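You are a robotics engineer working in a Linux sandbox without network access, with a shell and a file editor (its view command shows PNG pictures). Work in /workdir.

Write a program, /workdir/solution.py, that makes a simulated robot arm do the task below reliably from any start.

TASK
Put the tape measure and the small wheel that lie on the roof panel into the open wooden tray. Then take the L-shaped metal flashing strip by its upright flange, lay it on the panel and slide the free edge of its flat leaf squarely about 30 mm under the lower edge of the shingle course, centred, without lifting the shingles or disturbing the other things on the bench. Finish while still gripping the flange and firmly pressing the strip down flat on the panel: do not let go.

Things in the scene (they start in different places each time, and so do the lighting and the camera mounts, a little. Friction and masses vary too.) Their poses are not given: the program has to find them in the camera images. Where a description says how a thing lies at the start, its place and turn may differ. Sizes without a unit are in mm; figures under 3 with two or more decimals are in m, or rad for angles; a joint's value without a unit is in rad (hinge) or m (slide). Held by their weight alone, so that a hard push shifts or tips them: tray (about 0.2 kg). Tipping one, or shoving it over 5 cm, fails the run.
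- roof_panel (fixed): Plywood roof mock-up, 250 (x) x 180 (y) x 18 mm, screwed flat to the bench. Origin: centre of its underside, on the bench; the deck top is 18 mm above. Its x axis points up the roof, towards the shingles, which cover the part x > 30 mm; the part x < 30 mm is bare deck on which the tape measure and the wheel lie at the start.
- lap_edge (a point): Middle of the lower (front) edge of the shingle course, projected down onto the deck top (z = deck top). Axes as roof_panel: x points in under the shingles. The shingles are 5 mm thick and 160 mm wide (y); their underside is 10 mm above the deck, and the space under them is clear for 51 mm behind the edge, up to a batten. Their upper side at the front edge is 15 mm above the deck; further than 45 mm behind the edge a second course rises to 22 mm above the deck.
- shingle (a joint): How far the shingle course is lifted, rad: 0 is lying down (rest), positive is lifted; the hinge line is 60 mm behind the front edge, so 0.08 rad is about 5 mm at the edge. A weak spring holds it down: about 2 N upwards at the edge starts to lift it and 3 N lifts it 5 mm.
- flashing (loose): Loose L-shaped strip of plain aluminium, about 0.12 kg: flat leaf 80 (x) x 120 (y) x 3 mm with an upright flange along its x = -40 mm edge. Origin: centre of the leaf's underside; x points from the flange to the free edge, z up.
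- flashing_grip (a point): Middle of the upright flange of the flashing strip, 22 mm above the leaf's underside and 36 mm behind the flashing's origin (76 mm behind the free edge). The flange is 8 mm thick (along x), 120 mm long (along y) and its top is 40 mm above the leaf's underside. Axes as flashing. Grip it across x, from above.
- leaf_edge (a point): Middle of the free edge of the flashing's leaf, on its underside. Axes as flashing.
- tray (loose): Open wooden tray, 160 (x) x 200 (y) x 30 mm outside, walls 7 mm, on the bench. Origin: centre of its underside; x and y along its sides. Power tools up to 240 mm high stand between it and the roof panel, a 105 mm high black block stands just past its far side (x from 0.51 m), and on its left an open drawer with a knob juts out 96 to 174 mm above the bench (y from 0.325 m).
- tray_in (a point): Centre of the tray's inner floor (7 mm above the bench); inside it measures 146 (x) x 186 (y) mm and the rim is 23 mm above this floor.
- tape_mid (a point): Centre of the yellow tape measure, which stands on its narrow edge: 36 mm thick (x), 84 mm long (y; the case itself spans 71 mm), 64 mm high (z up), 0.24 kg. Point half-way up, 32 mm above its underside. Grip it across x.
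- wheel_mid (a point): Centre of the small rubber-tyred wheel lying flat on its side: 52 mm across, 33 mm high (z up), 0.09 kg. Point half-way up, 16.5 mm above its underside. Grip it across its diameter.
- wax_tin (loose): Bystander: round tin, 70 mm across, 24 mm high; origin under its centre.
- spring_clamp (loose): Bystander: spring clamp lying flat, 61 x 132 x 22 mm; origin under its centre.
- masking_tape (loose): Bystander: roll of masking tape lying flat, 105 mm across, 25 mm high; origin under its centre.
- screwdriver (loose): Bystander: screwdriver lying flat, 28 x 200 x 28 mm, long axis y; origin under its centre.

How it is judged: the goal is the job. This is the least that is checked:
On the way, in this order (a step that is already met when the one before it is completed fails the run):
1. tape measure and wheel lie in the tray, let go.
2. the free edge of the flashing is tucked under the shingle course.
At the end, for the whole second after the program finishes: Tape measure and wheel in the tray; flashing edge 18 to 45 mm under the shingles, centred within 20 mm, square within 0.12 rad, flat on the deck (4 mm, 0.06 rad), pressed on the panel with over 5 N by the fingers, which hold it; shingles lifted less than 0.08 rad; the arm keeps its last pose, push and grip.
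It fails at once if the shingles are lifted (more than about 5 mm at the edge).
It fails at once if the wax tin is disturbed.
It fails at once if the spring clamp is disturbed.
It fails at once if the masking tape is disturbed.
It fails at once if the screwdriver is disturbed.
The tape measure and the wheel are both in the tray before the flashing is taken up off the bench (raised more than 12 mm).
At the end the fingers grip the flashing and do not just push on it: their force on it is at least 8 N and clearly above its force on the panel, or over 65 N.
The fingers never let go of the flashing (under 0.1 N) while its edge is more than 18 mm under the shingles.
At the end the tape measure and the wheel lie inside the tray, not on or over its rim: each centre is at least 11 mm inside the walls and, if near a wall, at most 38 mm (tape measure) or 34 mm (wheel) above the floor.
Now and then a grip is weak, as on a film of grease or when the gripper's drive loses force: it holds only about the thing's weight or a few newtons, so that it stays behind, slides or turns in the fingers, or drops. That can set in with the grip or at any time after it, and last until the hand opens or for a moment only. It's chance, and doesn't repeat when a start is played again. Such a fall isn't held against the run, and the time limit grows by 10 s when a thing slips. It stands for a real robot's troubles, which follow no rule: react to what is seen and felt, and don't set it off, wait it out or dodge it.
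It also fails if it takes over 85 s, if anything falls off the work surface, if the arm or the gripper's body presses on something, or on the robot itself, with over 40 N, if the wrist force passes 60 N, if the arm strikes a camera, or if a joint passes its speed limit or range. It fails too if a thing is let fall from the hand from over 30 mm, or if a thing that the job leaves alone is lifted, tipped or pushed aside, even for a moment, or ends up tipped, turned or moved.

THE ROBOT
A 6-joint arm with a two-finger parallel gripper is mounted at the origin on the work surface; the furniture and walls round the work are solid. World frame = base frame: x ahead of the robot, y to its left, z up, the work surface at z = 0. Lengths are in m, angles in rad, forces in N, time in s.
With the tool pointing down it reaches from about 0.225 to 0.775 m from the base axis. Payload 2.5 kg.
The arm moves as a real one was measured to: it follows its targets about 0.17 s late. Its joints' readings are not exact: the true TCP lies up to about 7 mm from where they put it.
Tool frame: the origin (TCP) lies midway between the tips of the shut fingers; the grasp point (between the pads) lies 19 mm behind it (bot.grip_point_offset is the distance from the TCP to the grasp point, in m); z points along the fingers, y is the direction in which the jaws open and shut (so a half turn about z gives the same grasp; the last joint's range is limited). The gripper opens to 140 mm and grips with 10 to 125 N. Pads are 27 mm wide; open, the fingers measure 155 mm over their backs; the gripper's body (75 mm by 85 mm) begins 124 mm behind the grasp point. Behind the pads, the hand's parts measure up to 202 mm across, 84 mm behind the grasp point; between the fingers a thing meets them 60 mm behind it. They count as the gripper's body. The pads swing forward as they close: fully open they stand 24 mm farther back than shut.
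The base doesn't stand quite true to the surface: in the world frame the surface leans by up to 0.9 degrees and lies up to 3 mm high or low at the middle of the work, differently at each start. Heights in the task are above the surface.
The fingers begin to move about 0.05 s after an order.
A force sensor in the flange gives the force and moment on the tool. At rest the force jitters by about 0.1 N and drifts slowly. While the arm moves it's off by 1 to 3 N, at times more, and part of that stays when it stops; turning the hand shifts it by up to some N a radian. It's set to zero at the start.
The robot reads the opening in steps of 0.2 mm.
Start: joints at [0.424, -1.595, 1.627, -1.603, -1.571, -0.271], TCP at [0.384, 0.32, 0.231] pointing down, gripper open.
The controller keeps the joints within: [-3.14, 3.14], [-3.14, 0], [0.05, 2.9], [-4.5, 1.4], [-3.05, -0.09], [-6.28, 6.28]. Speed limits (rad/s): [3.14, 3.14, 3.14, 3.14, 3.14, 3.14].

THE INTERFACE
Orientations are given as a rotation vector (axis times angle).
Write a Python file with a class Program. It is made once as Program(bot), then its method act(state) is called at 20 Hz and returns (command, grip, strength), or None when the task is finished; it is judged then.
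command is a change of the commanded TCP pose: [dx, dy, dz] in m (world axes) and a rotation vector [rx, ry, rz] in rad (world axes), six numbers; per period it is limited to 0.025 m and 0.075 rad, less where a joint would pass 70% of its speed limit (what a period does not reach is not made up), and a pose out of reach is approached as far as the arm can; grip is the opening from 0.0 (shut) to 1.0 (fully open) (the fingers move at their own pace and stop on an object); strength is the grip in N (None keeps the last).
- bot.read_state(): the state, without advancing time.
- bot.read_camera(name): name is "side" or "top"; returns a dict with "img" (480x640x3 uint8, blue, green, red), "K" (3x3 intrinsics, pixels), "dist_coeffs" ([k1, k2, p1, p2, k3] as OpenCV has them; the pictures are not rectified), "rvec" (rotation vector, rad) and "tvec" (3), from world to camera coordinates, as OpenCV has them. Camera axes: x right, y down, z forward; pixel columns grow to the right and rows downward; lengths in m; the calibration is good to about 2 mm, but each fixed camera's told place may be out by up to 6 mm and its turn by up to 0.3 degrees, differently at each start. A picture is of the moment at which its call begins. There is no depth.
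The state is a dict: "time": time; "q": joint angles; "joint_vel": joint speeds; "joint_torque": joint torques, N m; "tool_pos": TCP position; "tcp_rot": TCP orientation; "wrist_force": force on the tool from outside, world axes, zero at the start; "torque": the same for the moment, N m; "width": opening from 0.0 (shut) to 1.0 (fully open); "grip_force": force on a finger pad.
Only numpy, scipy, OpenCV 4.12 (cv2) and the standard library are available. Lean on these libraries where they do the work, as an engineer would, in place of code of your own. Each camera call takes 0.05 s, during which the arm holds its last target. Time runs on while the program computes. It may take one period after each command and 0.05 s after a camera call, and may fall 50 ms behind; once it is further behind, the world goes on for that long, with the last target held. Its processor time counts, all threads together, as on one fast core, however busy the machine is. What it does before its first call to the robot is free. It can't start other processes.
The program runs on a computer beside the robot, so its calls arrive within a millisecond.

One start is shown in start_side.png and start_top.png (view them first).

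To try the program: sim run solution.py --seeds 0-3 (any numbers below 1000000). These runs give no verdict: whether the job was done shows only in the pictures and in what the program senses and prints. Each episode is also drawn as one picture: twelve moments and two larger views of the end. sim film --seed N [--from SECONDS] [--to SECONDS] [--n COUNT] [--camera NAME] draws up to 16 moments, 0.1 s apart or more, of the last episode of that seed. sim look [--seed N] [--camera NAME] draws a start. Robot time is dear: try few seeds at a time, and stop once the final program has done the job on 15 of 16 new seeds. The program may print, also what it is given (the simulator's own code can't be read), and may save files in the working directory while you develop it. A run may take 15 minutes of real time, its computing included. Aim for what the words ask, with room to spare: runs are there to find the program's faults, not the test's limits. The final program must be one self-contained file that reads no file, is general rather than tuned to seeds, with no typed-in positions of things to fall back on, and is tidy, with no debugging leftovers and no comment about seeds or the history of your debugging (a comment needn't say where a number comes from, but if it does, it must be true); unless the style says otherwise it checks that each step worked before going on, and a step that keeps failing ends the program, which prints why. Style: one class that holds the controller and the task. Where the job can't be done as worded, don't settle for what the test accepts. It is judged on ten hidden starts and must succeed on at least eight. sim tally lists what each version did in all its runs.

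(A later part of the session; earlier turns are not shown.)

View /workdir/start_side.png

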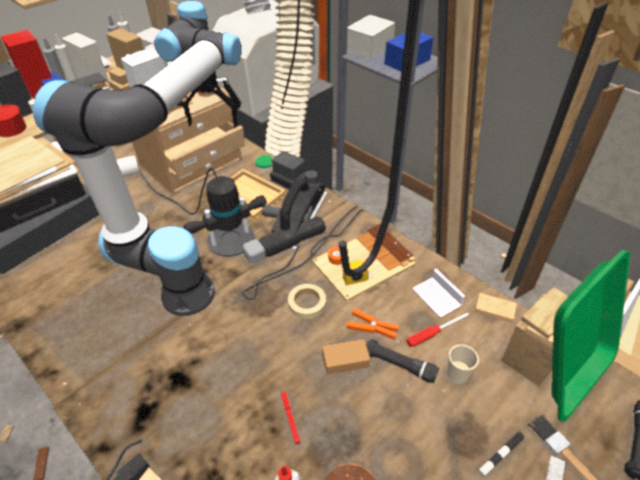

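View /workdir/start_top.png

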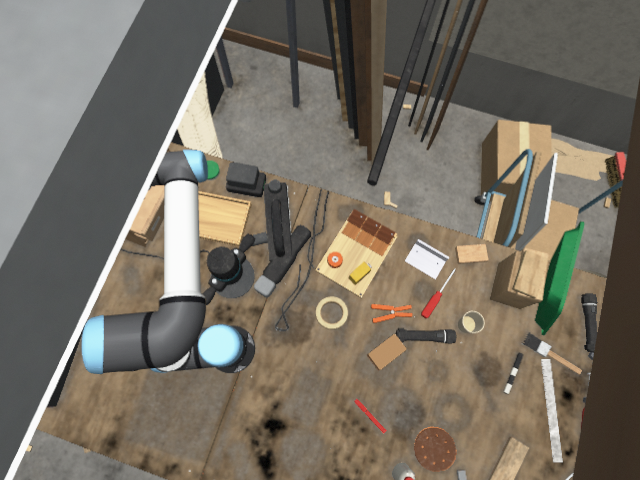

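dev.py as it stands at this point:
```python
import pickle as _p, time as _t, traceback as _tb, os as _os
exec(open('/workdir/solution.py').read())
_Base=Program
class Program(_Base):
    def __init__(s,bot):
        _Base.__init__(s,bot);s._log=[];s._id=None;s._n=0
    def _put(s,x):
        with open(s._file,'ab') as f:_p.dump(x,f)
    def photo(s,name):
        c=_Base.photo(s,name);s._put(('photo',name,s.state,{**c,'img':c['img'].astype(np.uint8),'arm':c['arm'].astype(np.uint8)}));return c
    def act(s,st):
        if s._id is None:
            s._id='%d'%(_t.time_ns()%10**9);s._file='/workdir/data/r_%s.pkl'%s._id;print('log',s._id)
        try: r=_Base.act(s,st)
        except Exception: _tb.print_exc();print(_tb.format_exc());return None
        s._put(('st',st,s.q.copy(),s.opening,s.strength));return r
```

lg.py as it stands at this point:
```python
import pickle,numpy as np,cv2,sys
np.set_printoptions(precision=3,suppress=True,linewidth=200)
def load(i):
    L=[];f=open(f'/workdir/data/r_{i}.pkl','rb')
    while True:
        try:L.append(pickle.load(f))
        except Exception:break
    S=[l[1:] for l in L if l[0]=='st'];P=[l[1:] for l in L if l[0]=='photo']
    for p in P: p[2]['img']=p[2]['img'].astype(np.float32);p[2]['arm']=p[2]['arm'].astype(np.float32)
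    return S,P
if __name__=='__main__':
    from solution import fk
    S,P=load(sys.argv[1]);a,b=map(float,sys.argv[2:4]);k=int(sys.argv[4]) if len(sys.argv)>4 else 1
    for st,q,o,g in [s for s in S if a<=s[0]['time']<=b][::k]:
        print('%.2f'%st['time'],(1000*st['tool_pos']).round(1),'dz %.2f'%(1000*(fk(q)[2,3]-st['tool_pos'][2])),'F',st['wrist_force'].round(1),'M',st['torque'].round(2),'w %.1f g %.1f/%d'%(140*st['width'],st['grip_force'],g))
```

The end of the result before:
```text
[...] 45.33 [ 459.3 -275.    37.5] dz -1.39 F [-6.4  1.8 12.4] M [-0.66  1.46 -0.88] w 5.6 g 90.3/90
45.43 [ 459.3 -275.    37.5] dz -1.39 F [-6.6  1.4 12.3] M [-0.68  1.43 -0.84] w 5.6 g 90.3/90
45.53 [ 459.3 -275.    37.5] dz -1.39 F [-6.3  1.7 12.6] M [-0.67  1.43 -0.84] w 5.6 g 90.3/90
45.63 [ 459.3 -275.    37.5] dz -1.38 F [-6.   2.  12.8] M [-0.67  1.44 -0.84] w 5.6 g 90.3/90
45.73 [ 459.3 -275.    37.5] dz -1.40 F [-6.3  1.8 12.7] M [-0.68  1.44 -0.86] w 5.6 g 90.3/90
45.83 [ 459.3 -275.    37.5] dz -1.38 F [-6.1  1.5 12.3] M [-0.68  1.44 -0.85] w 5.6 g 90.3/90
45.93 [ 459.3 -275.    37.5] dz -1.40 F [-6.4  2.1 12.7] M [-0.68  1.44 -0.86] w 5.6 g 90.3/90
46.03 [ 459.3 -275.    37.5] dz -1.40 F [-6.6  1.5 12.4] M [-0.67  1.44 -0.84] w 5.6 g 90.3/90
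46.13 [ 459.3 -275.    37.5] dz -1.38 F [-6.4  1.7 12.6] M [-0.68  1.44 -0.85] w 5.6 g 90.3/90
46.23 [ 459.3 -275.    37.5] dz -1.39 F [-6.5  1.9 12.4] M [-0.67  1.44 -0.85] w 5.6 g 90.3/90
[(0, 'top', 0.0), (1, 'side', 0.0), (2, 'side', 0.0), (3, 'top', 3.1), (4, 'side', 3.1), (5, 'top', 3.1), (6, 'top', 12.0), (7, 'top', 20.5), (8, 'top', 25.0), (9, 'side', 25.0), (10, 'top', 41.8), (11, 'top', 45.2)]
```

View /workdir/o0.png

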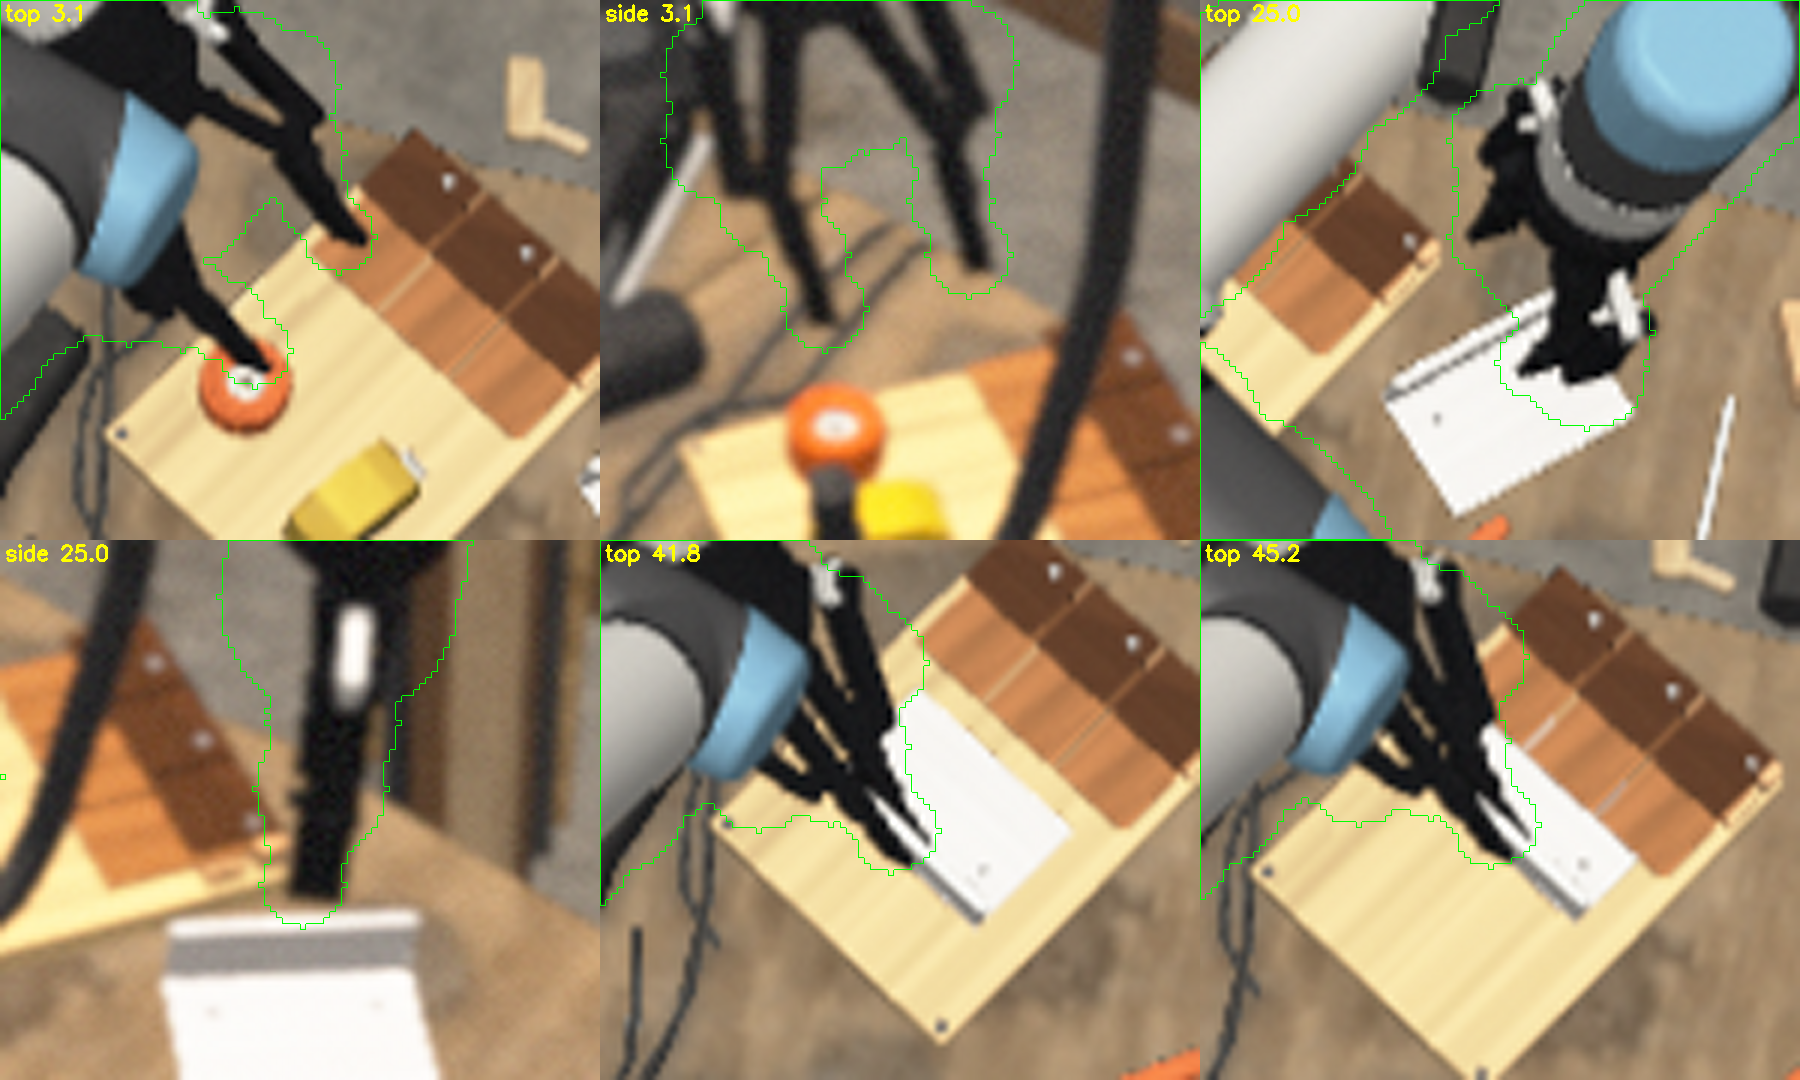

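```bash
cd /workdir; sim run dev.py --seeds 1-6 | grep -v "drawn"
```

```text
seed 1: ran (37.68 s, 0.62 s of it while the program computed)
  peaks (forces smoothed over 0.04 s; joint_speed as a share of its limit): {'wrist_N': 21.85, 'joint_speed': 0.42}
  printed:
    log 681086005
      3.3 s  fingertips seen [-9.   5.8 -2.8] mm from the arm's reading, match [0.81 0.72]
      3.3 s  short 0.0
      3.3 s  taking the wheel at [ 0.39  -0.201  0.034], skew 0.00
      5.0 s  gripped 47.5 mm
      5.0 s  placing with lean 0.65, tilt 0.01
     10.4 s  down, bench 0.00013914606104128632
     14.2 s  short 0.015
     14.2 s  taking the tape measure at [ 0.377 -0.294  0.05 ], skew 0.00
     16.0 s  gripped 64.3 mm
     16.0 s  placing with lean -0.52, tilt 0.05
     21.3 s  down, bench 0.0068456509112250485
     28.6 s  fingertips seen [-4.   4.2  0.8] mm from the arm's reading, match [0.82 0.8 ]
     30.9 s  gripped 5.3 mm
    Giving up at 36.4 s: the flashing was dropped
seed 2: ran (48.04 s, 0.54 s of it while the program computed)
  peaks (forces smoothed over 0.04 s; joint_speed as a share of its limit): {'wrist_N': 15.15, 'joint_speed': 0.47}
  printed:
    log 763487467
      3.2 s  fingertips seen [2.  2.  0.5] mm from the arm's reading, match [0.8 0.7]
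      3.2 s  short 0.0
      3.2 s  taking the tape measure at [ 0.427 -0.19   0.05 ], skew 0.00
      5.0 s  gripped 68.2 mm
      5.0 s  placing with lean 0.52, tilt 0.07
      9.7 s  down, bench 0.0029027175887164636
     13.0 s  short 0.0
     13.0 s  taking the wheel at [ 0.415 -0.282  0.034], skew 0.00
     14.9 s  gripped 47.9 mm
     14.9 s  placing with lean 0.39, tilt 0.58
     18.7 s  down, bench 0.0037322639595940843
     26.0 s  fingertips seen [ 3.5 -1.8  8. ] mm from the arm's reading, match [0.83 0.79]
     28.2 s  gripped 5.8 mm
     35.4 s  stood down at 0.0046
     37.3 s  leaf at 0.0016
     37.6 s  gripped 6.3 mm
     42.3 s  deck at 0.0052
     42.3 s  strip depth -0.0138 y 0.0032 yaw -0.006 q 0.45
     45.7 s  strip depth 0.0283 y -0.0000 yaw -0.010 q 0.29
     46.7 s  pressing [-3.71943981  2.7405809  15.13068772], grip 90.47158429909473
seed 3: ran (50.84 s, 0.69 s of it while the program computed)
  peaks (forces smoothed over 0.04 s; joint_speed as a share of its limit): {'wrist_N': 17.85, 'joint_speed': 0.48}
  printed:
    log 619708588
      3.3 s  fingertips seen [-3.  -3.8 -2.8] mm from the arm's reading, match [0.82 0.7 ]
      3.3 s  short 0.0
      3.3 s  taking the wheel at [ 0.39  -0.223  0.034], skew 0.00
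      5.2 s  gripped 47.5 mm
      5.2 s  placing with lean 0.52, tilt 0.19
      9.8 s  down, bench 0.0024570605080381468
     12.9 s  short 0.015
     12.9 s  taking the tape measure at [ 0.372 -0.314  0.05 ], skew 0.00
     14.7 s  gripped 64.3 mm
     14.7 s  placing with lean -0.39, tilt 0.06
     18.9 s  down, bench 0.002155925250050341
     26.4 s  fingertips seen [ 3.8 -6.5  0.5] mm from the arm's reading, match [0.98 0.71]
     28.6 s  gripped 5.3 mm
     36.0 s  stood down at 0.0005
     39.5 s  leaf at -0.0047
     39.7 s  gripped 6.2 mm
     45.1 s  deck at 0.0010
     45.1 s  strip depth -0.0136 y 0.0001 yaw 0.004 q 0.50
     48.5 s  strip depth 0.0284 y -0.0004 yaw -0.028 q 0.33
     49.5 s  pressing [-3.10482452  2.23372906 13.86086347], grip 90.03834175661723
seed 4: ran (48.8 s, 0.6 s of it while the program computed)
  peaks (forces smoothed over 0.04 s; joint_speed as a share of its limit): {'wrist_N': 21.41, 'joint_speed': 0.46}
  printed:
    log 39870187
      3.2 s  fingertips seen [-7.8  5.  -5.5] mm from the arm's reading, match [0.81 0.73]
      3.2 s  short 0.0
      3.2 s  taking the tape measure at [ 0.408 -0.196  0.05 ], skew 0.00
      5.0 s  gripped 66.9 mm
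      5.0 s  placing with lean 0.65, tilt 0.03
      9.7 s  down, bench 0.002685055467574908
     12.8 s  short 0.0
     12.8 s  taking the wheel at [ 0.391 -0.29   0.034], skew 0.00
     14.6 s  gripped 47.9 mm
     14.6 s  placing with lean 0.39, tilt 0.62
     18.8 s  down, bench 0.002409137226574591
     26.2 s  fingertips seen [-5.2  1.  -0.2] mm from the arm's reading, match [0.93 0.73]
     28.1 s  gripped 5.6 mm
     35.1 s  stood down at 0.0082
     37.8 s  leaf at -0.0006
     38.0 s  gripped 6.5 mm
     43.0 s  deck at 0.0032
     43.0 s  strip depth -0.0145 y 0.0018 yaw -0.024 q 0.51
     46.5 s  strip depth 0.0304 y -0.0005 yaw -0.030 q 0.32
     47.5 s  pressing [-0.96684415  3.82359977 11.76404051], grip 89.9623972700283
seed 5: ran (50.02 s, 0.42 s of it while the program computed)
  peaks (forces smoothed over 0.04 s; joint_speed as a share of its limit): {'wrist_N': 16.36, 'joint_speed': 0.46}
  printed:
    log 8833773
      3.1 s  fingertips seen [-2.   0.2 -3.3] mm from the arm's reading, match [0.8  0.73]
      3.1 s  short 0.0
      3.1 s  taking the tape measure at [ 0.405 -0.183  0.05 ], skew 0.00
      5.9 s  gripped 66.7 mm
      5.9 s  placing with lean 0.52, tilt 0.07
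     10.2 s  down, bench 0.013220747840033437
     13.9 s  short 0.0
     13.9 s  taking the wheel at [ 0.382 -0.271  0.034], skew 0.00
     15.7 s  gripped 47.9 mm
     15.7 s  placing with lean 0.39, tilt 0.55
     18.9 s  down, bench 0.014343646244040525
     26.3 s  fingertips seen [-1.8 -3.3  7.5] mm from the arm's reading, match [0.81 0.73]
     28.4 s  gripped 5.6 mm
     35.9 s  stood down at 0.0095
     38.5 s  leaf at -0.0014
     38.7 s  gripped 6.3 mm
     44.2 s  deck at 0.0002
     44.2 s  strip depth -0.0160 y 0.0009 yaw -0.022 q 0.49
     47.7 s  strip depth 0.0292 y -0.0010 yaw 0.024 q 0.29
     48.7 s  pressing [-2.48008317  2.46588054 15.67042711], grip 90.48832309732916
seed 6: stopped at 36.63 s: the force at the wrist passed 60 N (36.63 s, 0.45 s of it while the program computed)
  peaks (forces smoothed over 0.04 s; joint_speed as a share of its limit): {'wrist_N': 60.11, 'joint_speed': 0.45}
  printed:
    log 228865194
      3.1 s  fingertips seen [-4.   1.2 -1.8] mm from the arm's reading, match [0.79 0.71]
      3.1 s  short 0.0
      3.1 s  taking the tape measure at [ 0.431 -0.209  0.05 ], skew 0.00
      4.8 s  gripped 67.7 mm
      4.8 s  placing with lean 0.65, tilt 0.01
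      9.2 s  down, bench 0.0016586075301412706
     12.3 s  short 0.0
     12.3 s  taking the wheel at [ 0.401 -0.303  0.034], skew 0.00
     14.2 s  gripped 47.4 mm
     14.2 s  placing with lean 0.39, tilt 0.69
     18.2 s  down, bench 0.00280057709896539
     25.8 s  fingertips seen [-7.  -5.  10.8] mm from the arm's reading, match [0.98 0.67]
     28.6 s  gripped 6.0 mm
     35.9 s  stood down at 0.0043
6 run
```

```bash
cd /workdir; python3 lg.py 681086005 30.3 34.5 2; echo; python3 lg.py 228865194 27.8 29.4 2;echo;  python3 lg.py 228865194 34.5 37; echo; python3 lg.py 619708588 35.5 40 3;  echo; python3 lg.py 681086005 15.5 17 2;echo; python3 lg.py 681086005 19.5 22 2
```

View /workdir/pics/film_37_1.png

```text
30.32 [ 485.1 -438.8   23.1] dz -12.03 F [-6.   3.4 -0.3] M [-0.38  0.15 -0.1 ] w 32.0 g 0.0/20
30.43 [ 485.  -438.8   15.6] dz -4.55 F [-5.3  3.1 -0.7] M [-0.38  0.14 -0.1 ] w 32.0 g 0.0/20
30.52 [ 484.9 -438.7   12.4] dz -1.34 F [-6.2  3.3 -0.1] M [-0.37  0.13 -0.1 ] w 32.0 g 0.0/20
30.62 [ 484.9 -438.7   11.4] dz -0.39 F [-6.2  3.4  0.2] M [-0.37  0.13 -0.1 ] w 32.0 g 0.0/60
30.73 [ 484.9 -438.7   11.2] dz -0.12 F [-6.2  3.4  0.2] M [-0.37  0.13 -0.11] w 22.1 g 0.0/60
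30.82 [ 484.8 -438.6   11.6] dz -0.51 F [-6.2  3.8  4. ] M [-0.01  0.48 -0.12] w 5.3 g 61.8/60
30.93 [ 484.8 -438.6   11.5] dz 0.28 F [-5.9  3.2  5.1] M [-0.06  0.44 -0.13] w 5.3 g 61.8/60
31.02 [ 484.8 -438.6   11.6] dz 8.76 F [-7.   3.6  2.9] M [-0.03  0.6  -0.1 ] w 5.3 g 61.8/60
31.12 [ 484.9 -438.8   13.7] dz 23.08 F [-6.2  3.1 -1.9] M [-0.41  0.22 -0.1 ] w 7.7 g 5.1/60
31.23 [ 485.  -438.8   22.5] dz 31.43 F [-6.2  3.5 -1.1] M [-0.39  0.23 -0.1 ] w 7.9 g 3.9/60
31.32 [ 485.1 -438.9   36.8] dz 30.67 F [-6.9  3.9 -0.8] M [-0.34  0.23 -0.09] w 7.9 g 2.0/60
31.43 [ 485.2 -438.9   52.5] dz 18.60 F [-6.7  3.3  1.1] M [-0.3   0.19 -0.11] w 0.0 g 0.0/60
31.52 [ 485.1 -438.9   64. ] dz 8.91 F [-6.5  4.1  0.1] M [-0.27  0.22 -0.1 ] w 0.0 g 0.0/60
31.62 [ 484.9 -438.9   69.3] dz 14.72 F [-6.4  3.4 -0.7] M [-0.3  0.2 -0.1] w 0.0 g 0.0/60
31.73 [ 483.8 -439.1   74.5] dz 36.06 F [-6.7  2.8 -1.1] M [-0.35  0.18 -0.12] w 0.0 g 0.0/60
31.82 [ 480.4 -439.9   87.8] dz 61.91 F [-6.1  3.1 -1.8] M [-0.36  0.15 -0.13] w 0.0 g 0.0/60
31.93 [ 473.3 -441.   113.7] dz 79.15 F [-5.7  2.6 -2.6] M [-0.28  0.12 -0.13] w 0.0 g 0.0/60
32.02 [ 461.6 -441.6  150.2] dz 84.93 F [-6.5  2.9 -1.7] M [-0.13  0.12 -0.13] w 0.0 g 0.0/60
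32.12 [ 445.8 -441.3  191.2] dz 84.21 F [-5.8  3.  -1. ] M [ 0.    0.12 -0.13] w 0.0 g 0.0/60
32.23 [ 426.6 -440.2  232.7] dz 80.38 F [-6.8  3.4 -0.9] M [ 0.17  0.12 -0.11] w 0.0 g 0.0/60
32.33 [ 404.  -440.2  272.8] dz 75.50 F [-6.5  4.8 -0.2] M [ 0.34  0.13 -0.11] w 0.0 g 0.0/60
32.42 [ 378.2 -443.1  310.4] dz 71.17 F [-6.2  5.7 -1.4] M [ 0.45  0.14 -0.1 ] w 0.0 g 0.0/60
32.52 [ 349.5 -449.1  345.8] dz 67.88 F [-5.6  4.5 -0.6] M [ 0.54  0.18 -0.13] w 0.0 g 0.0/60
32.62 [ 318.4 -456.2  379.4] dz 65.11 F [-6.1  4.7 -1.2] M [ 0.64  0.2  -0.13] w 0.0 g 0.0/60
32.73 [ 285.3 -462.5  411.6] dz 62.25 F [-6.   4.4 -0.6] M [ 0.74  0.19 -0.14] w 0.0 g 0.0/60
32.83 [ 250.6 -466.8  442.5] dz 57.76 F [-5.8  4.7 -1. ] M [ 0.85  0.19 -0.14] w 0.0 g 0.0/60
32.92 [ 214.3 -468.7  471.7] dz 49.09 F [-6.   5.6 -0.2] M [ 0.96  0.18 -0.16] w 0.0 g 0.0/60
33.02 [ 176.  -467.6  497.3] dz 36.78 F [-6.9  6.4 -0.3] M [ 1.04  0.15 -0.15] w 0.0 g 0.0/60
33.12 [ 135.2 -462.5  517.5] dz 25.16 F [-7.2  6.  -1. ] M [ 1.09  0.11 -0.15] w 0.0 g 0.0/60
33.23 [  92.7 -453.   531.6] dz 17.69 F [-6.1  5.4  0.3] M [ 1.11  0.06 -0.17] w 0.0 g 0.0/60
33.33 [  49.8 -439.2  541.3] dz 13.69 F [-5.9  5.2  0.1] M [ 1.14 -0.   -0.17] w 0.0 g 0.0/60
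33.42 [   7.4 -421.6  548.6] dz 11.17 F [-6.6  6.7 -1.2] M [ 1.14 -0.06 -0.18] w 0.0 g 0.0/60
33.52 [ -33.6 -400.4  554.6] dz 9.10 F [-7.4  7.  -1.4] M [ 1.12 -0.14 -0.17] w 0.0 g 0.0/60
33.62 [ -72.9 -375.9  559.5] dz 7.13 F [-5.8  6.9 -0.6] M [ 1.1  -0.21 -0.17] w 0.0 g 0.0/60
33.73 [-110.3 -348.3  563.5] dz 5.14 F [-5.7  6.8 -1.1] M [ 1.09 -0.27 -0.18] w 0.0 g 0.0/60
33.83 [-145.4 -317.8  566.5] dz 3.14 F [-4.   6.7 -0.8] M [ 1.04 -0.34 -0.18] w 0.0 g 0.0/60
33.92 [-178.  -284.4  568.5] dz 1.11 F [-5.9  6.6 -0.7] M [ 1.02 -0.41 -0.18] w 0.0 g 0.0/60
34.02 [-207.7 -248.5  569.6] dz -1.59 F [-5.6  5.4 -1.4] M [ 0.99 -0.47 -0.17] w 0.0 g 0.0/60
34.12 [-234.2 -210.2  569.5] dz -7.42 F [-4.7  6.1 -1.3] M [ 0.94 -0.52 -0.19] w 0.0 g 0.0/60
34.23 [-256.2 -169.8  567.2] dz -17.27 F [-6.3  6.5 -0.7] M [ 0.9  -0.53 -0.2 ] w 0.0 g 0.0/60
34.33 [-271.2 -127.9  560.6] dz -27.97 F [-5.1  6.5 -0. ] M [ 0.85 -0.56 -0.21] w 0.0 g 0.0/60
34.42 [-277.9  -85.3  548.6] dz -35.24 F [-4.1  6.8 -1.5] M [ 0.78 -0.58 -0.2 ] w 0.0 g 0.0/60

27.80 [ 592.4 -468.9    3.1] dz -0.94 F [ 0.3 -5.7  7.7] M [0.07 0.08 0.18] w 32.0 g 3.1/20
27.90 [ 592.4 -468.9    3.1] dz -0.86 F [-0.6 -5.3  9.1] M [0.08 0.29 0.13] w 32.0 g 3.8/20
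28.00 [ 592.4 -468.9    3.1] dz -0.86 F [-0.3 -5.1  9.3] M [0.08 0.33 0.12] w 32.0 g 4.0/20
28.10 [ 592.4 -468.9    3.1] dz -0.87 F [-0.2 -5.2  9.4] M [0.08 0.32 0.12] w 32.0 g 4.1/20
28.20 [ 592.4 -468.9    3. ] dz -0.84 F [-0.6 -5.1  9.5] M [0.06 0.33 0.11] w 32.0 g 4.1/20
28.30 [ 592.4 -468.9    3. ] dz -0.84 F [-0.2 -5.2  9.3] M [0.07 0.34 0.12] w 32.0 g 4.1/60
28.40 [ 592.1 -469.1    3.2] dz -1.01 F [-3.3 -6.7 12.5] M [-0.66  1.   -0.06] w 22.1 g 5.2/60
28.50 [ 592.3 -469.2    3.6] dz -1.38 F [ 1.7 -6.5 12. ] M [-0.68  0.33  0.35] w 6.0 g 65.6/60
28.60 [ 592.3 -469.2    3.5] dz -0.62 F [ 1.3 -6.3 13.4] M [-0.82  0.54  0.26] w 6.0 g 65.7/60
28.70 [ 592.3 -469.2    3.6] dz 7.89 F [ 0.7 -7.2 10.8] M [-0.73  0.62  0.25] w 6.0 g 65.7/60
28.80 [ 592.4 -469.     5.2] dz 22.72 F [ 0.4 -6.5 -1.5] M [0.5  0.02 0.18] w 6.0 g 66.8/60
28.90 [ 592.5 -468.9   13.6] dz 31.49 F [ 0.2 -6.2 -1.1] M [0.5  0.04 0.18] w 6.0 g 66.8/60
29.00 [ 592.6 -468.9   27.8] dz 30.78 F [-0.7 -6.1 -0.7] M [0.45 0.07 0.16] w 6.0 g 66.8/60
29.10 [ 592.7 -469.    43.5] dz 18.72 F [ 0.1 -6.5 -0.3] M [0.43 0.11 0.17] w 6.0 g 66.9/60
29.20 [ 592.6 -469.    55.1] dz 8.78 F [-0.1 -6.2  0.5] M [0.43 0.14 0.16] w 6.0 g 66.9/60
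29.30 [ 592.3 -469.    60.4] dz 13.32 F [-0.3 -6.1 -0. ] M [0.49 0.12 0.17] w 6.0 g 66.9/60
29.40 [ 590.2 -469.    65. ] dz 31.84 F [ 0.6 -6.2 -1.4] M [0.54 0.03 0.19] w 6.0 g 66.8/60

34.50 [ -4.9 339.1  31.4] dz -0.63 F [-4.5 -5.6  0.2] M [-0.03 -0.51  0.09] w 6.0 g 63.0/15
34.55 [ -4.9 339.1  31.1] dz -0.33 F [-4.2 -5.2  0.2] M [-0.04 -0.52  0.09] w 6.0 g 63.0/15
34.60 [ -4.9 339.1  30.9] dz -0.15 F [-4.3 -5.4  0.2] M [-0.04 -0.5   0.09] w 6.0 g 63.0/15
34.65 [ -4.9 339.1  30.8] dz -0.06 F [-4.5 -5.1  0.2] M [-0.03 -0.5   0.09] w 6.0 g 63.0/15
34.70 [ -4.9 339.1  30.8] dz -0.02 F [-4.1 -5.1  0.4] M [-0.03 -0.5   0.09] w 6.0 g 63.0/15
34.75 [ -4.9 339.1  30.7] dz 0.02 F [-4.4 -5.2  0.2] M [-0.04 -0.51  0.09] w 6.0 g 63.0/15
34.80 [ -4.9 339.1  30.7] dz -0.77 F [-4.6 -5.1  0. ] M [-0.03 -0.5   0.1 ] w 6.0 g 63.0/15
34.85 [ -4.9 339.1  30.7] dz -1.56 F [-4.5 -5.3  0.6] M [-0.04 -0.49  0.1 ] w 6.0 g 63.0/15
34.90 [ -4.9 339.1  30.6] dz -2.23 F [-4.5 -5.1  0.2] M [-0.05 -0.5   0.09] w 6.0 g 63.0/15
34.95 [ -4.9 339.1  30.2] dz -2.67 F [-4.7 -5.4  0.3] M [-0.04 -0.48  0.1 ] w 6.0 g 63.0/15
35.00 [ -4.9 339.1  29.7] dz -2.93 F [-4.7 -5.3  0.2] M [-0.04 -0.5   0.09] w 6.0 g 63.0/15
35.05 [ -4.9 339.1  29. ] dz -3.07 F [-4.6 -5.5  0.6] M [-0.03 -0.49  0.1 ] w 6.0 g 63.0/15
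35.10 [ -4.9 339.1  28.3] dz -3.15 F [-4.4 -5.1  0.6] M [-0.03 -0.5   0.09] w 6.0 g 63.0/15
35.15 [ -4.9 339.1  27.5] dz -3.20 F [-4.3 -5.1  0.3] M [-0.03 -0.5   0.1 ] w 6.0 g 63.0/15
35.20 [ -4.9 339.1  26.8] dz -3.23 F [-4.6 -5.5  0.4] M [-0.04 -0.5   0.1 ] w 6.0 g 63.0/15
35.25 [ -4.9 339.1  26. ] dz -3.24 F [-4.3 -5.3  0.3] M [-0.04 -0.5   0.1 ] w 6.0 g 63.0/15
35.30 [ -4.9 339.1  25.2] dz -3.24 F [-4.4 -4.6  0.3] M [-0.05 -0.5   0.09] w 6.0 g 63.0/15
35.35 [ -4.9 339.1  24.4] dz -3.25 F [-4.3 -5.1  0.1] M [-0.03 -0.49  0.09] w 6.0 g 63.0/15
35.40 [ -4.9 339.1  23.6] dz -3.24 F [-4.5 -5.  -0. ] M [-0.04 -0.49  0.09] w 6.0 g 63.0/15
35.45 [ -4.9 339.1  22.8] dz -3.25 F [-4.1 -4.9  0.2] M [-0.04 -0.49  0.09] w 6.0 g 63.0/15
35.50 [ -4.9 339.1  22. ] dz -3.25 F [-4.3 -4.8  0.2] M [-0.04 -0.51  0.09] w 6.0 g 63.0/15
35.55 [ -4.9 339.1  21.2] dz -3.25 F [-4.5 -5.4 -0.1] M [-0.04 -0.5   0.09] w 6.0 g 63.0/15
35.60 [ -4.9 339.1  20.4] dz -3.25 F [-4.  -5.1  0.2] M [-0.03 -0.51  0.09] w 6.0 g 63.0/15
35.65 [ -4.9 339.1  19.6] dz -3.26 F [-4.3 -5.5  0.3] M [-0.04 -0.5   0.1 ] w 6.0 g 63.0/15
35.70 [ -4.9 339.1  18.8] dz -3.26 F [-4.5 -5.4  0.2] M [-0.05 -0.5   0.09] w 6.0 g 63.0/15
35.75 [ -4.9 339.1  18. ] dz -3.25 F [-4.4 -5.3  0.2] M [-0.04 -0.5   0.09] w 6.0 g 63.0/15
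35.80 [ -4.9 339.1  17.2] dz 4.00 F [-4.6 -6.1  3.5] M [-0.09 -0.04  0.16] w 6.0 g 62.7/15
35.85 [ -4.9 339.3  16.6] dz 0.69 F [-3.5 -7.2 11.2] M [-0.29  0.68  0.3 ] w 6.0 g 63.3/15
35.90 [ -5.  339.3  17. ] dz 0.24 F [-4.8 -4.4  3.4] M [0.28 0.08 0.02] w 6.0 g 63.6/15
35.95 [ -4.9 339.3  17.7] dz -0.40 F [-4.5 -5.3  0.4] M [-0.05 -0.49  0.11] w 6.0 g 64.4/15
36.00 [ -4.8 339.2  17.7] dz -0.40 F [-4.9 -5.1  1. ] M [-0.05 -0.4   0.1 ] w 15.9 g 0.0/15
36.05 [ -4.9 339.2  17.6] dz -0.52 F [-4.4 -5.1  1.1] M [-0.05 -0.39  0.09] w 23.6 g 0.0/15
36.10 [ -4.9 339.2  17.4] dz -1.29 F [-4.6 -5.   1.3] M [-0.04 -0.4   0.09] w 23.9 g 0.0/15
36.15 [ -4.9 339.1  17.3] dz -2.52 F [-4.5 -5.3  1. ] M [-0.04 -0.45  0.11] w 23.9 g 0.0/15
36.20 [ -4.8 339.   17. ] dz -3.35 F [-3.4 -5.   1.1] M [-0.03 -0.52  0.08] w 23.9 g 0.0/15
36.25 [ -4.7 338.7  16.3] dz -3.32 F [-3.4 -5.   2.6] M [ 0.07 -0.33  0.07] w 23.9 g 0.7/15
36.30 [ -4.6 338.7  15.5] dz -2.84 F [-6.1 -4.6 15.6] M [0.14 1.61 0.04] w 23.9 g 7.5/15
36.35 [ -4.6 338.8  14.7] dz -2.05 F [-9.2 -6.3 31.6] M [-0.36  3.66  0.12] w 23.9 g 15.4/15
36.40 [ -4.6 338.9  14. ] dz -1.06 F [-11.5  -6.9  42.6] M [-0.6   4.45  0.15] w 23.9 g 21.1/15
36.45 [ -4.2 339.   13.5] dz -0.03 F [-13.3  -6.4  46.8] M [-0.37  4.2   0.13] w 23.9 g 22.9/15
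36.50 [ -3.8 339.1  13.2] dz 0.98 F [-12.6  -5.   45.9] M [0.2  3.48 0.09] w 23.9 g 22.6/15
36.55 [ -3.5 339.2  13.3] dz 1.82 F [-14.8  -6.8  55. ] M [-0.14  3.95  0.11] w 23.9 g 27.4/15
36.60 [ -3.1 339.5  13.8] dz 2.27 F [-16.2  -7.6  60.2] M [-0.41  3.13  0.1 ] w 23.9 g 30.0/15

35.54 [ -1.8 339.2  17.3] dz -3.22 F [-2.  -1.3 -1.3] M [ 0.08 -0.25  0.01] w 5.3 g 60.9/15
35.69 [ -1.8 339.2  14.9] dz -3.22 F [-1.5 -1.3 -0.9] M [ 0.07 -0.25  0.02] w 5.3 g 60.9/15
35.84 [ -1.8 339.2  12.5] dz -3.22 F [-1.9 -1.5 -1.3] M [ 0.07 -0.24  0.01] w 5.3 g 60.9/15
35.99 [ -1.7 339.6  10.4] dz 0.60 F [-3.5 -2.9 10.5] M [-0.17  0.16  0.04] w 5.3 g 62.2/15
36.14 [ -1.8 339.4  11.5] dz -0.42 F [-1.8 -1.7 -0.3] M [ 0.07 -0.16  0.01] w 15.2 g 0.0/15
36.29 [ -1.8 339.3  11.1] dz -1.59 F [-1.8 -1.4  0.2] M [ 0.09 -0.24  0.01] w 23.9 g 0.0/15
36.44 [ -2.7 338.4   9.8] dz 0.05 F [-0.4 -1.3  0.1] M [ 0.13 -0.3   0.02] w 23.9 g 0.0/15
36.59 [ -6.7 335.5   8.2] dz 4.05 F [-2.1 -1.2 -0. ] M [-0.01  0.16  0.02] w 23.9 g 0.0/15
36.74 [-11.5 332.6   9.1] dz 5.33 F [-1.8 -1.6 -0.6] M [-0.13  0.55 -0.  ] w 23.9 g 0.0/15
36.89 [-16.4 329.9  11. ] dz 4.30 F [-1.4 -1.5  0.4] M [-0.27  0.88  0.01] w 23.9 g 0.0/15
37.04 [-21.9 328.6  12.7] dz 2.97 F [-2.7 -2.  -1.6] M [-0.44  1.35 -0.01] w 23.9 g 0.0/15
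37.19 [-25.8 329.5  14.6] dz 1.10 F [-2.  -1.4 -1.7] M [-0.48  1.36 -0.01] w 23.9 g 0.0/15
37.34 [-26.6 330.1  15.5] dz 0.23 F [-1.6 -1.6 -0.6] M [-0.46  1.3   0.01] w 23.9 g 0.0/15
37.49 [-26.7 330.2  15.7] dz 0.06 F [-1.1 -1.3 -1. ] M [-0.47  1.28  0.  ] w 23.9 g 0.0/15
37.64 [-26.7 330.3  15.7] dz 0.01 F [-1.  -1.3 -1.1] M [-0.45  1.28  0.  ] w 23.9 g 0.0/15
37.79 [-26.7 330.3  15.7] dz -0.71 F [-1.3 -1.4 -0.8] M [-0.46  1.29 -0.01] w 23.9 g 0.0/15
37.94 [-26.7 330.3  15.2] dz -0.98 F [-1.4 -1.4 -1.2] M [-0.46  1.29  0.  ] w 23.9 g 0.0/15
38.09 [-26.7 330.3  14.5] dz -1.02 F [-1.2 -1.4 -0.9] M [-0.47  1.29 -0.  ] w 23.9 g 0.0/15
38.24 [-26.7 330.3  13.7] dz -1.03 F [-1.6 -1.8 -1.1] M [-0.48  1.29  0.01] w 23.9 g 0.0/15
38.39 [-26.7 330.3  13. ] dz -1.03 F [-1.4 -1.4 -1. ] M [-0.47  1.29  0.  ] w 23.9 g 0.0/15
38.54 [-26.7 330.3  12.2] dz -1.03 F [-1.4 -1.6 -0.9] M [-0.46  1.3  -0.  ] w 23.9 g 0.0/15
38.69 [-26.7 330.3  11.5] dz -1.02 F [-1.5 -1.4 -0.4] M [-0.46  1.29  0.  ] w 23.9 g 0.0/15
38.84 [-26.7 330.3  10.8] dz -1.04 F [-1.6 -1.6 -1.1] M [-0.46  1.3  -0.01] w 23.9 g 0.0/15
38.99 [-26.7 330.3  10. ] dz -1.03 F [-1.5 -1.3 -0.8] M [-0.46  1.29 -0.  ] w 23.9 g 0.0/15
39.14 [-26.7 330.3   9.2] dz -1.02 F [-1.5 -1.5 -0.6] M [-0.46  1.29  0.  ] w 23.9 g 0.0/15
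39.29 [-26.7 330.3   8.5] dz -1.03 F [-1.3 -1.1 -0.8] M [-0.45  1.29  0.  ] w 23.9 g 0.0/15
39.44 [-26.7 330.4   7.9] dz 0.17 F [-1.5 -1.9  1.4] M [-0.36  0.95 -0.03] w 23.9 g 1.2/15
39.59 [-26.7 330.4   8.8] dz -0.74 F [-1.4 -1.3 -0.5] M [-0.46  1.3  -0.01] w 14.0 g 0.0/60
39.74 [-26.6 330.8   8.8] dz -0.46 F [-2.5 -3.5  9.1] M [-0.05 -0.29 -0.29] w 6.2 g 61.8/60
39.89 [-26.6 330.7   8.9] dz 10.21 F [-1.8 -0.9  0.9] M [-0.05  1.04  0.1 ] w 6.2 g 61.0/60

15.53 [ 385.7 -302.    60.5] dz -0.67 F [ 2.1  4.5 -1.2] M [ 1.62 -0.51 -0.01] w 101.1 g 0.0/20
15.62 [ 385.7 -302.    60.1] dz -0.20 F [ 2.3  4.3 -1.4] M [ 1.61 -0.5   0.  ] w 101.1 g 0.0/20
15.72 [ 385.6 -302.    59.9] dz -0.04 F [ 2.3  4.1 -1.1] M [ 1.6  -0.51  0.  ] w 101.1 g 0.0/60
15.82 [ 385.7 -302.    59.9] dz -0.02 F [ 2.1  4.5 -1.4] M [ 1.6  -0.51 -0.  ] w 78.7 g 0.0/60
15.93 [ 385.8 -302.3   60.4] dz -0.57 F [0.7 6.8 3.9] M [ 0.53  0.03 -0.44] w 64.3 g 60.9/60
16.02 [ 385.8 -302.3   60.4] dz -0.25 F [1.  6.2 4.1] M [ 0.5  -0.03 -0.34] w 64.3 g 60.9/60
16.12 [ 385.8 -302.2   60.5] dz 5.18 F [1.3 5.4 2.7] M [ 0.68 -0.2  -0.19] w 64.3 g 60.7/60
16.23 [ 385.7 -302.    61.3] dz 23.13 F [ 1.5  4.7 -4.7] M [ 2.43 -0.74 -0.04] w 64.3 g 59.9/60
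16.32 [ 386.1 -302.1   68.7] dz 50.28 F [ 2.3  4.9 -5.6] M [ 2.52 -0.78 -0.04] w 64.3 g 59.9/60
16.43 [ 387.6 -302.6   88.1] dz 75.12 F [ 2.4  4.1 -6.2] M [ 2.55 -0.8  -0.01] w 64.3 g 59.9/60
16.52 [ 389.6 -303.3  120.5] dz 86.05 F [ 1.8  4.3 -6.2] M [ 2.45 -0.78  0.  ] w 64.3 g 59.9/60
16.62 [ 391.  -303.5  160.9] dz 78.05 F [ 2.4  3.9 -3.6] M [ 2.22 -0.71  0.02] w 64.3 g 59.9/60
16.73 [ 392.1 -301.5  200.7] dz 54.58 F [ 2.1  4.8 -2.7] M [ 1.99 -0.62  0.  ] w 64.3 g 59.9/60
16.82 [ 394.3 -295.6  231.3] dz 28.12 F [ 1.8  4.3 -2.6] M [ 1.89 -0.55 -0.03] w 64.3 g 60.0/60
16.93 [ 399.4 -285.1  248.8] dz 10.85 F [ 2.5  4.2 -2.1] M [ 1.96 -0.54 -0.04] w 64.3 g 60.0/60

19.52 [405.9 159.5 205.5] dz -85.79 F [-7.   3.7 -1.2] M [ 1.28  0.35 -0.13] w 64.3 g 60.1/60
19.62 [405.6 162.4 165.3] dz -86.35 F [-7.3  4.1 -1.9] M [ 1.34  0.32 -0.12] w 64.3 g 60.1/60
19.73 [405.1 163.2 122.2] dz -70.21 F [-6.7  4.1 -3.3] M [ 1.45  0.31 -0.11] w 64.3 g 60.1/60
19.82 [403.5 162.7  84.4] dz -43.64 F [-5.5  3.5 -4.3] M [ 1.51  0.36 -0.12] w 64.3 g 60.1/60
19.93 [401.6 161.9  58.6] dz -19.67 F [-6.9  3.7 -5.5] M [ 1.52  0.4  -0.15] w 64.3 g 60.0/60
20.02 [400.5 161.4  45.5] dz -6.66 F [-7.   4.1 -4.3] M [ 1.44  0.37 -0.15] w 64.3 g 60.1/20
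20.12 [400.2 161.2  40.8] dz -1.95 F [-6.9  4.3 -2.9] M [ 1.38  0.34 -0.12] w 64.3 g 60.1/20
20.23 [400.1 161.2  39.3] dz -0.43 F [-6.5  4.3 -2.3] M [ 1.35  0.34 -0.13] w 64.3 g 60.1/20
20.32 [400.1 161.2  38.9] dz 0.01 F [-6.7  4.1 -2.6] M [ 1.35  0.33 -0.12] w 64.3 g 60.1/20
20.43 [400.1 161.2  38.7] dz 0.15 F [-6.3  4.1 -2.8] M [ 1.34  0.33 -0.14] w 64.3 g 60.1/20
20.52 [400.1 161.2  38.7] dz -0.61 F [-6.4  4.  -2.7] M [ 1.35  0.32 -0.14] w 64.3 g 60.1/20
20.62 [400.2 161.2  38.6] dz -2.08 F [-6.7  3.6 -2.9] M [ 1.32  0.32 -0.13] w 64.3 g 60.1/20
20.73 [400.2 161.2  37.7] dz -2.79 F [-6.9  3.5 -2.4] M [ 1.32  0.33 -0.13] w 64.3 g 60.1/20
20.82 [400.2 161.2  36.3] dz -3.03 F [-6.7  3.9 -2.3] M [ 1.33  0.33 -0.13] w 64.3 g 60.1/20
20.93 [400.2 161.2  34.7] dz -3.06 F [-6.6  3.8 -2.5] M [ 1.33  0.33 -0.13] w 64.3 g 60.1/20
21.02 [400.2 161.2  33.2] dz -3.10 F [-6.5  3.9 -2.5] M [ 1.32  0.34 -0.13] w 64.3 g 60.1/20
21.12 [400.2 161.2  31.6] dz -3.11 F [-6.6  3.9 -2.5] M [ 1.34  0.33 -0.12] w 64.3 g 60.1/20
21.23 [400.4 161.2  30.4] dz 0.57 F [-8.5  6.6  8. ] M [-0.08  0.73 -0.46] w 64.3 g 60.8/20
21.32 [400.3 161.2  31.3] dz -0.36 F [-6.5  4.  -1.8] M [ 1.19  0.3  -0.11] w 64.3 g 60.1/20
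21.43 [400.4 161.2  31.3] dz -0.28 F [-6.4  4.1  0. ] M [ 0.92  0.22 -0.13] w 85.2 g 0.0/20
21.52 [400.3 161.2  31.1] dz -0.10 F [-6.5  4.  -0.2] M [ 0.92  0.22 -0.12] w 86.4 g 0.0/20
21.62 [400.3 161.2  31. ] dz 1.83 F [-6.6  3.9 -0.4] M [ 0.91  0.22 -0.13] w 86.4 g 0.0/20
21.73 [400.3 161.1  31.4] dz 12.57 F [-6.8  3.6 -0.4] M [ 0.96  0.22 -0.12] w 86.4 g 0.0/20
21.82 [400.4 161.2  35.1] dz 35.46 F [-6.7  4.1 -1.2] M [ 1.    0.25 -0.14] w 86.4 g 0.0/20
21.93 [401.1 161.6  48. ] dz 62.75 F [-7.1  3.4 -3.1] M [ 1.06  0.27 -0.14] w 86.4 g 0.0/20
```

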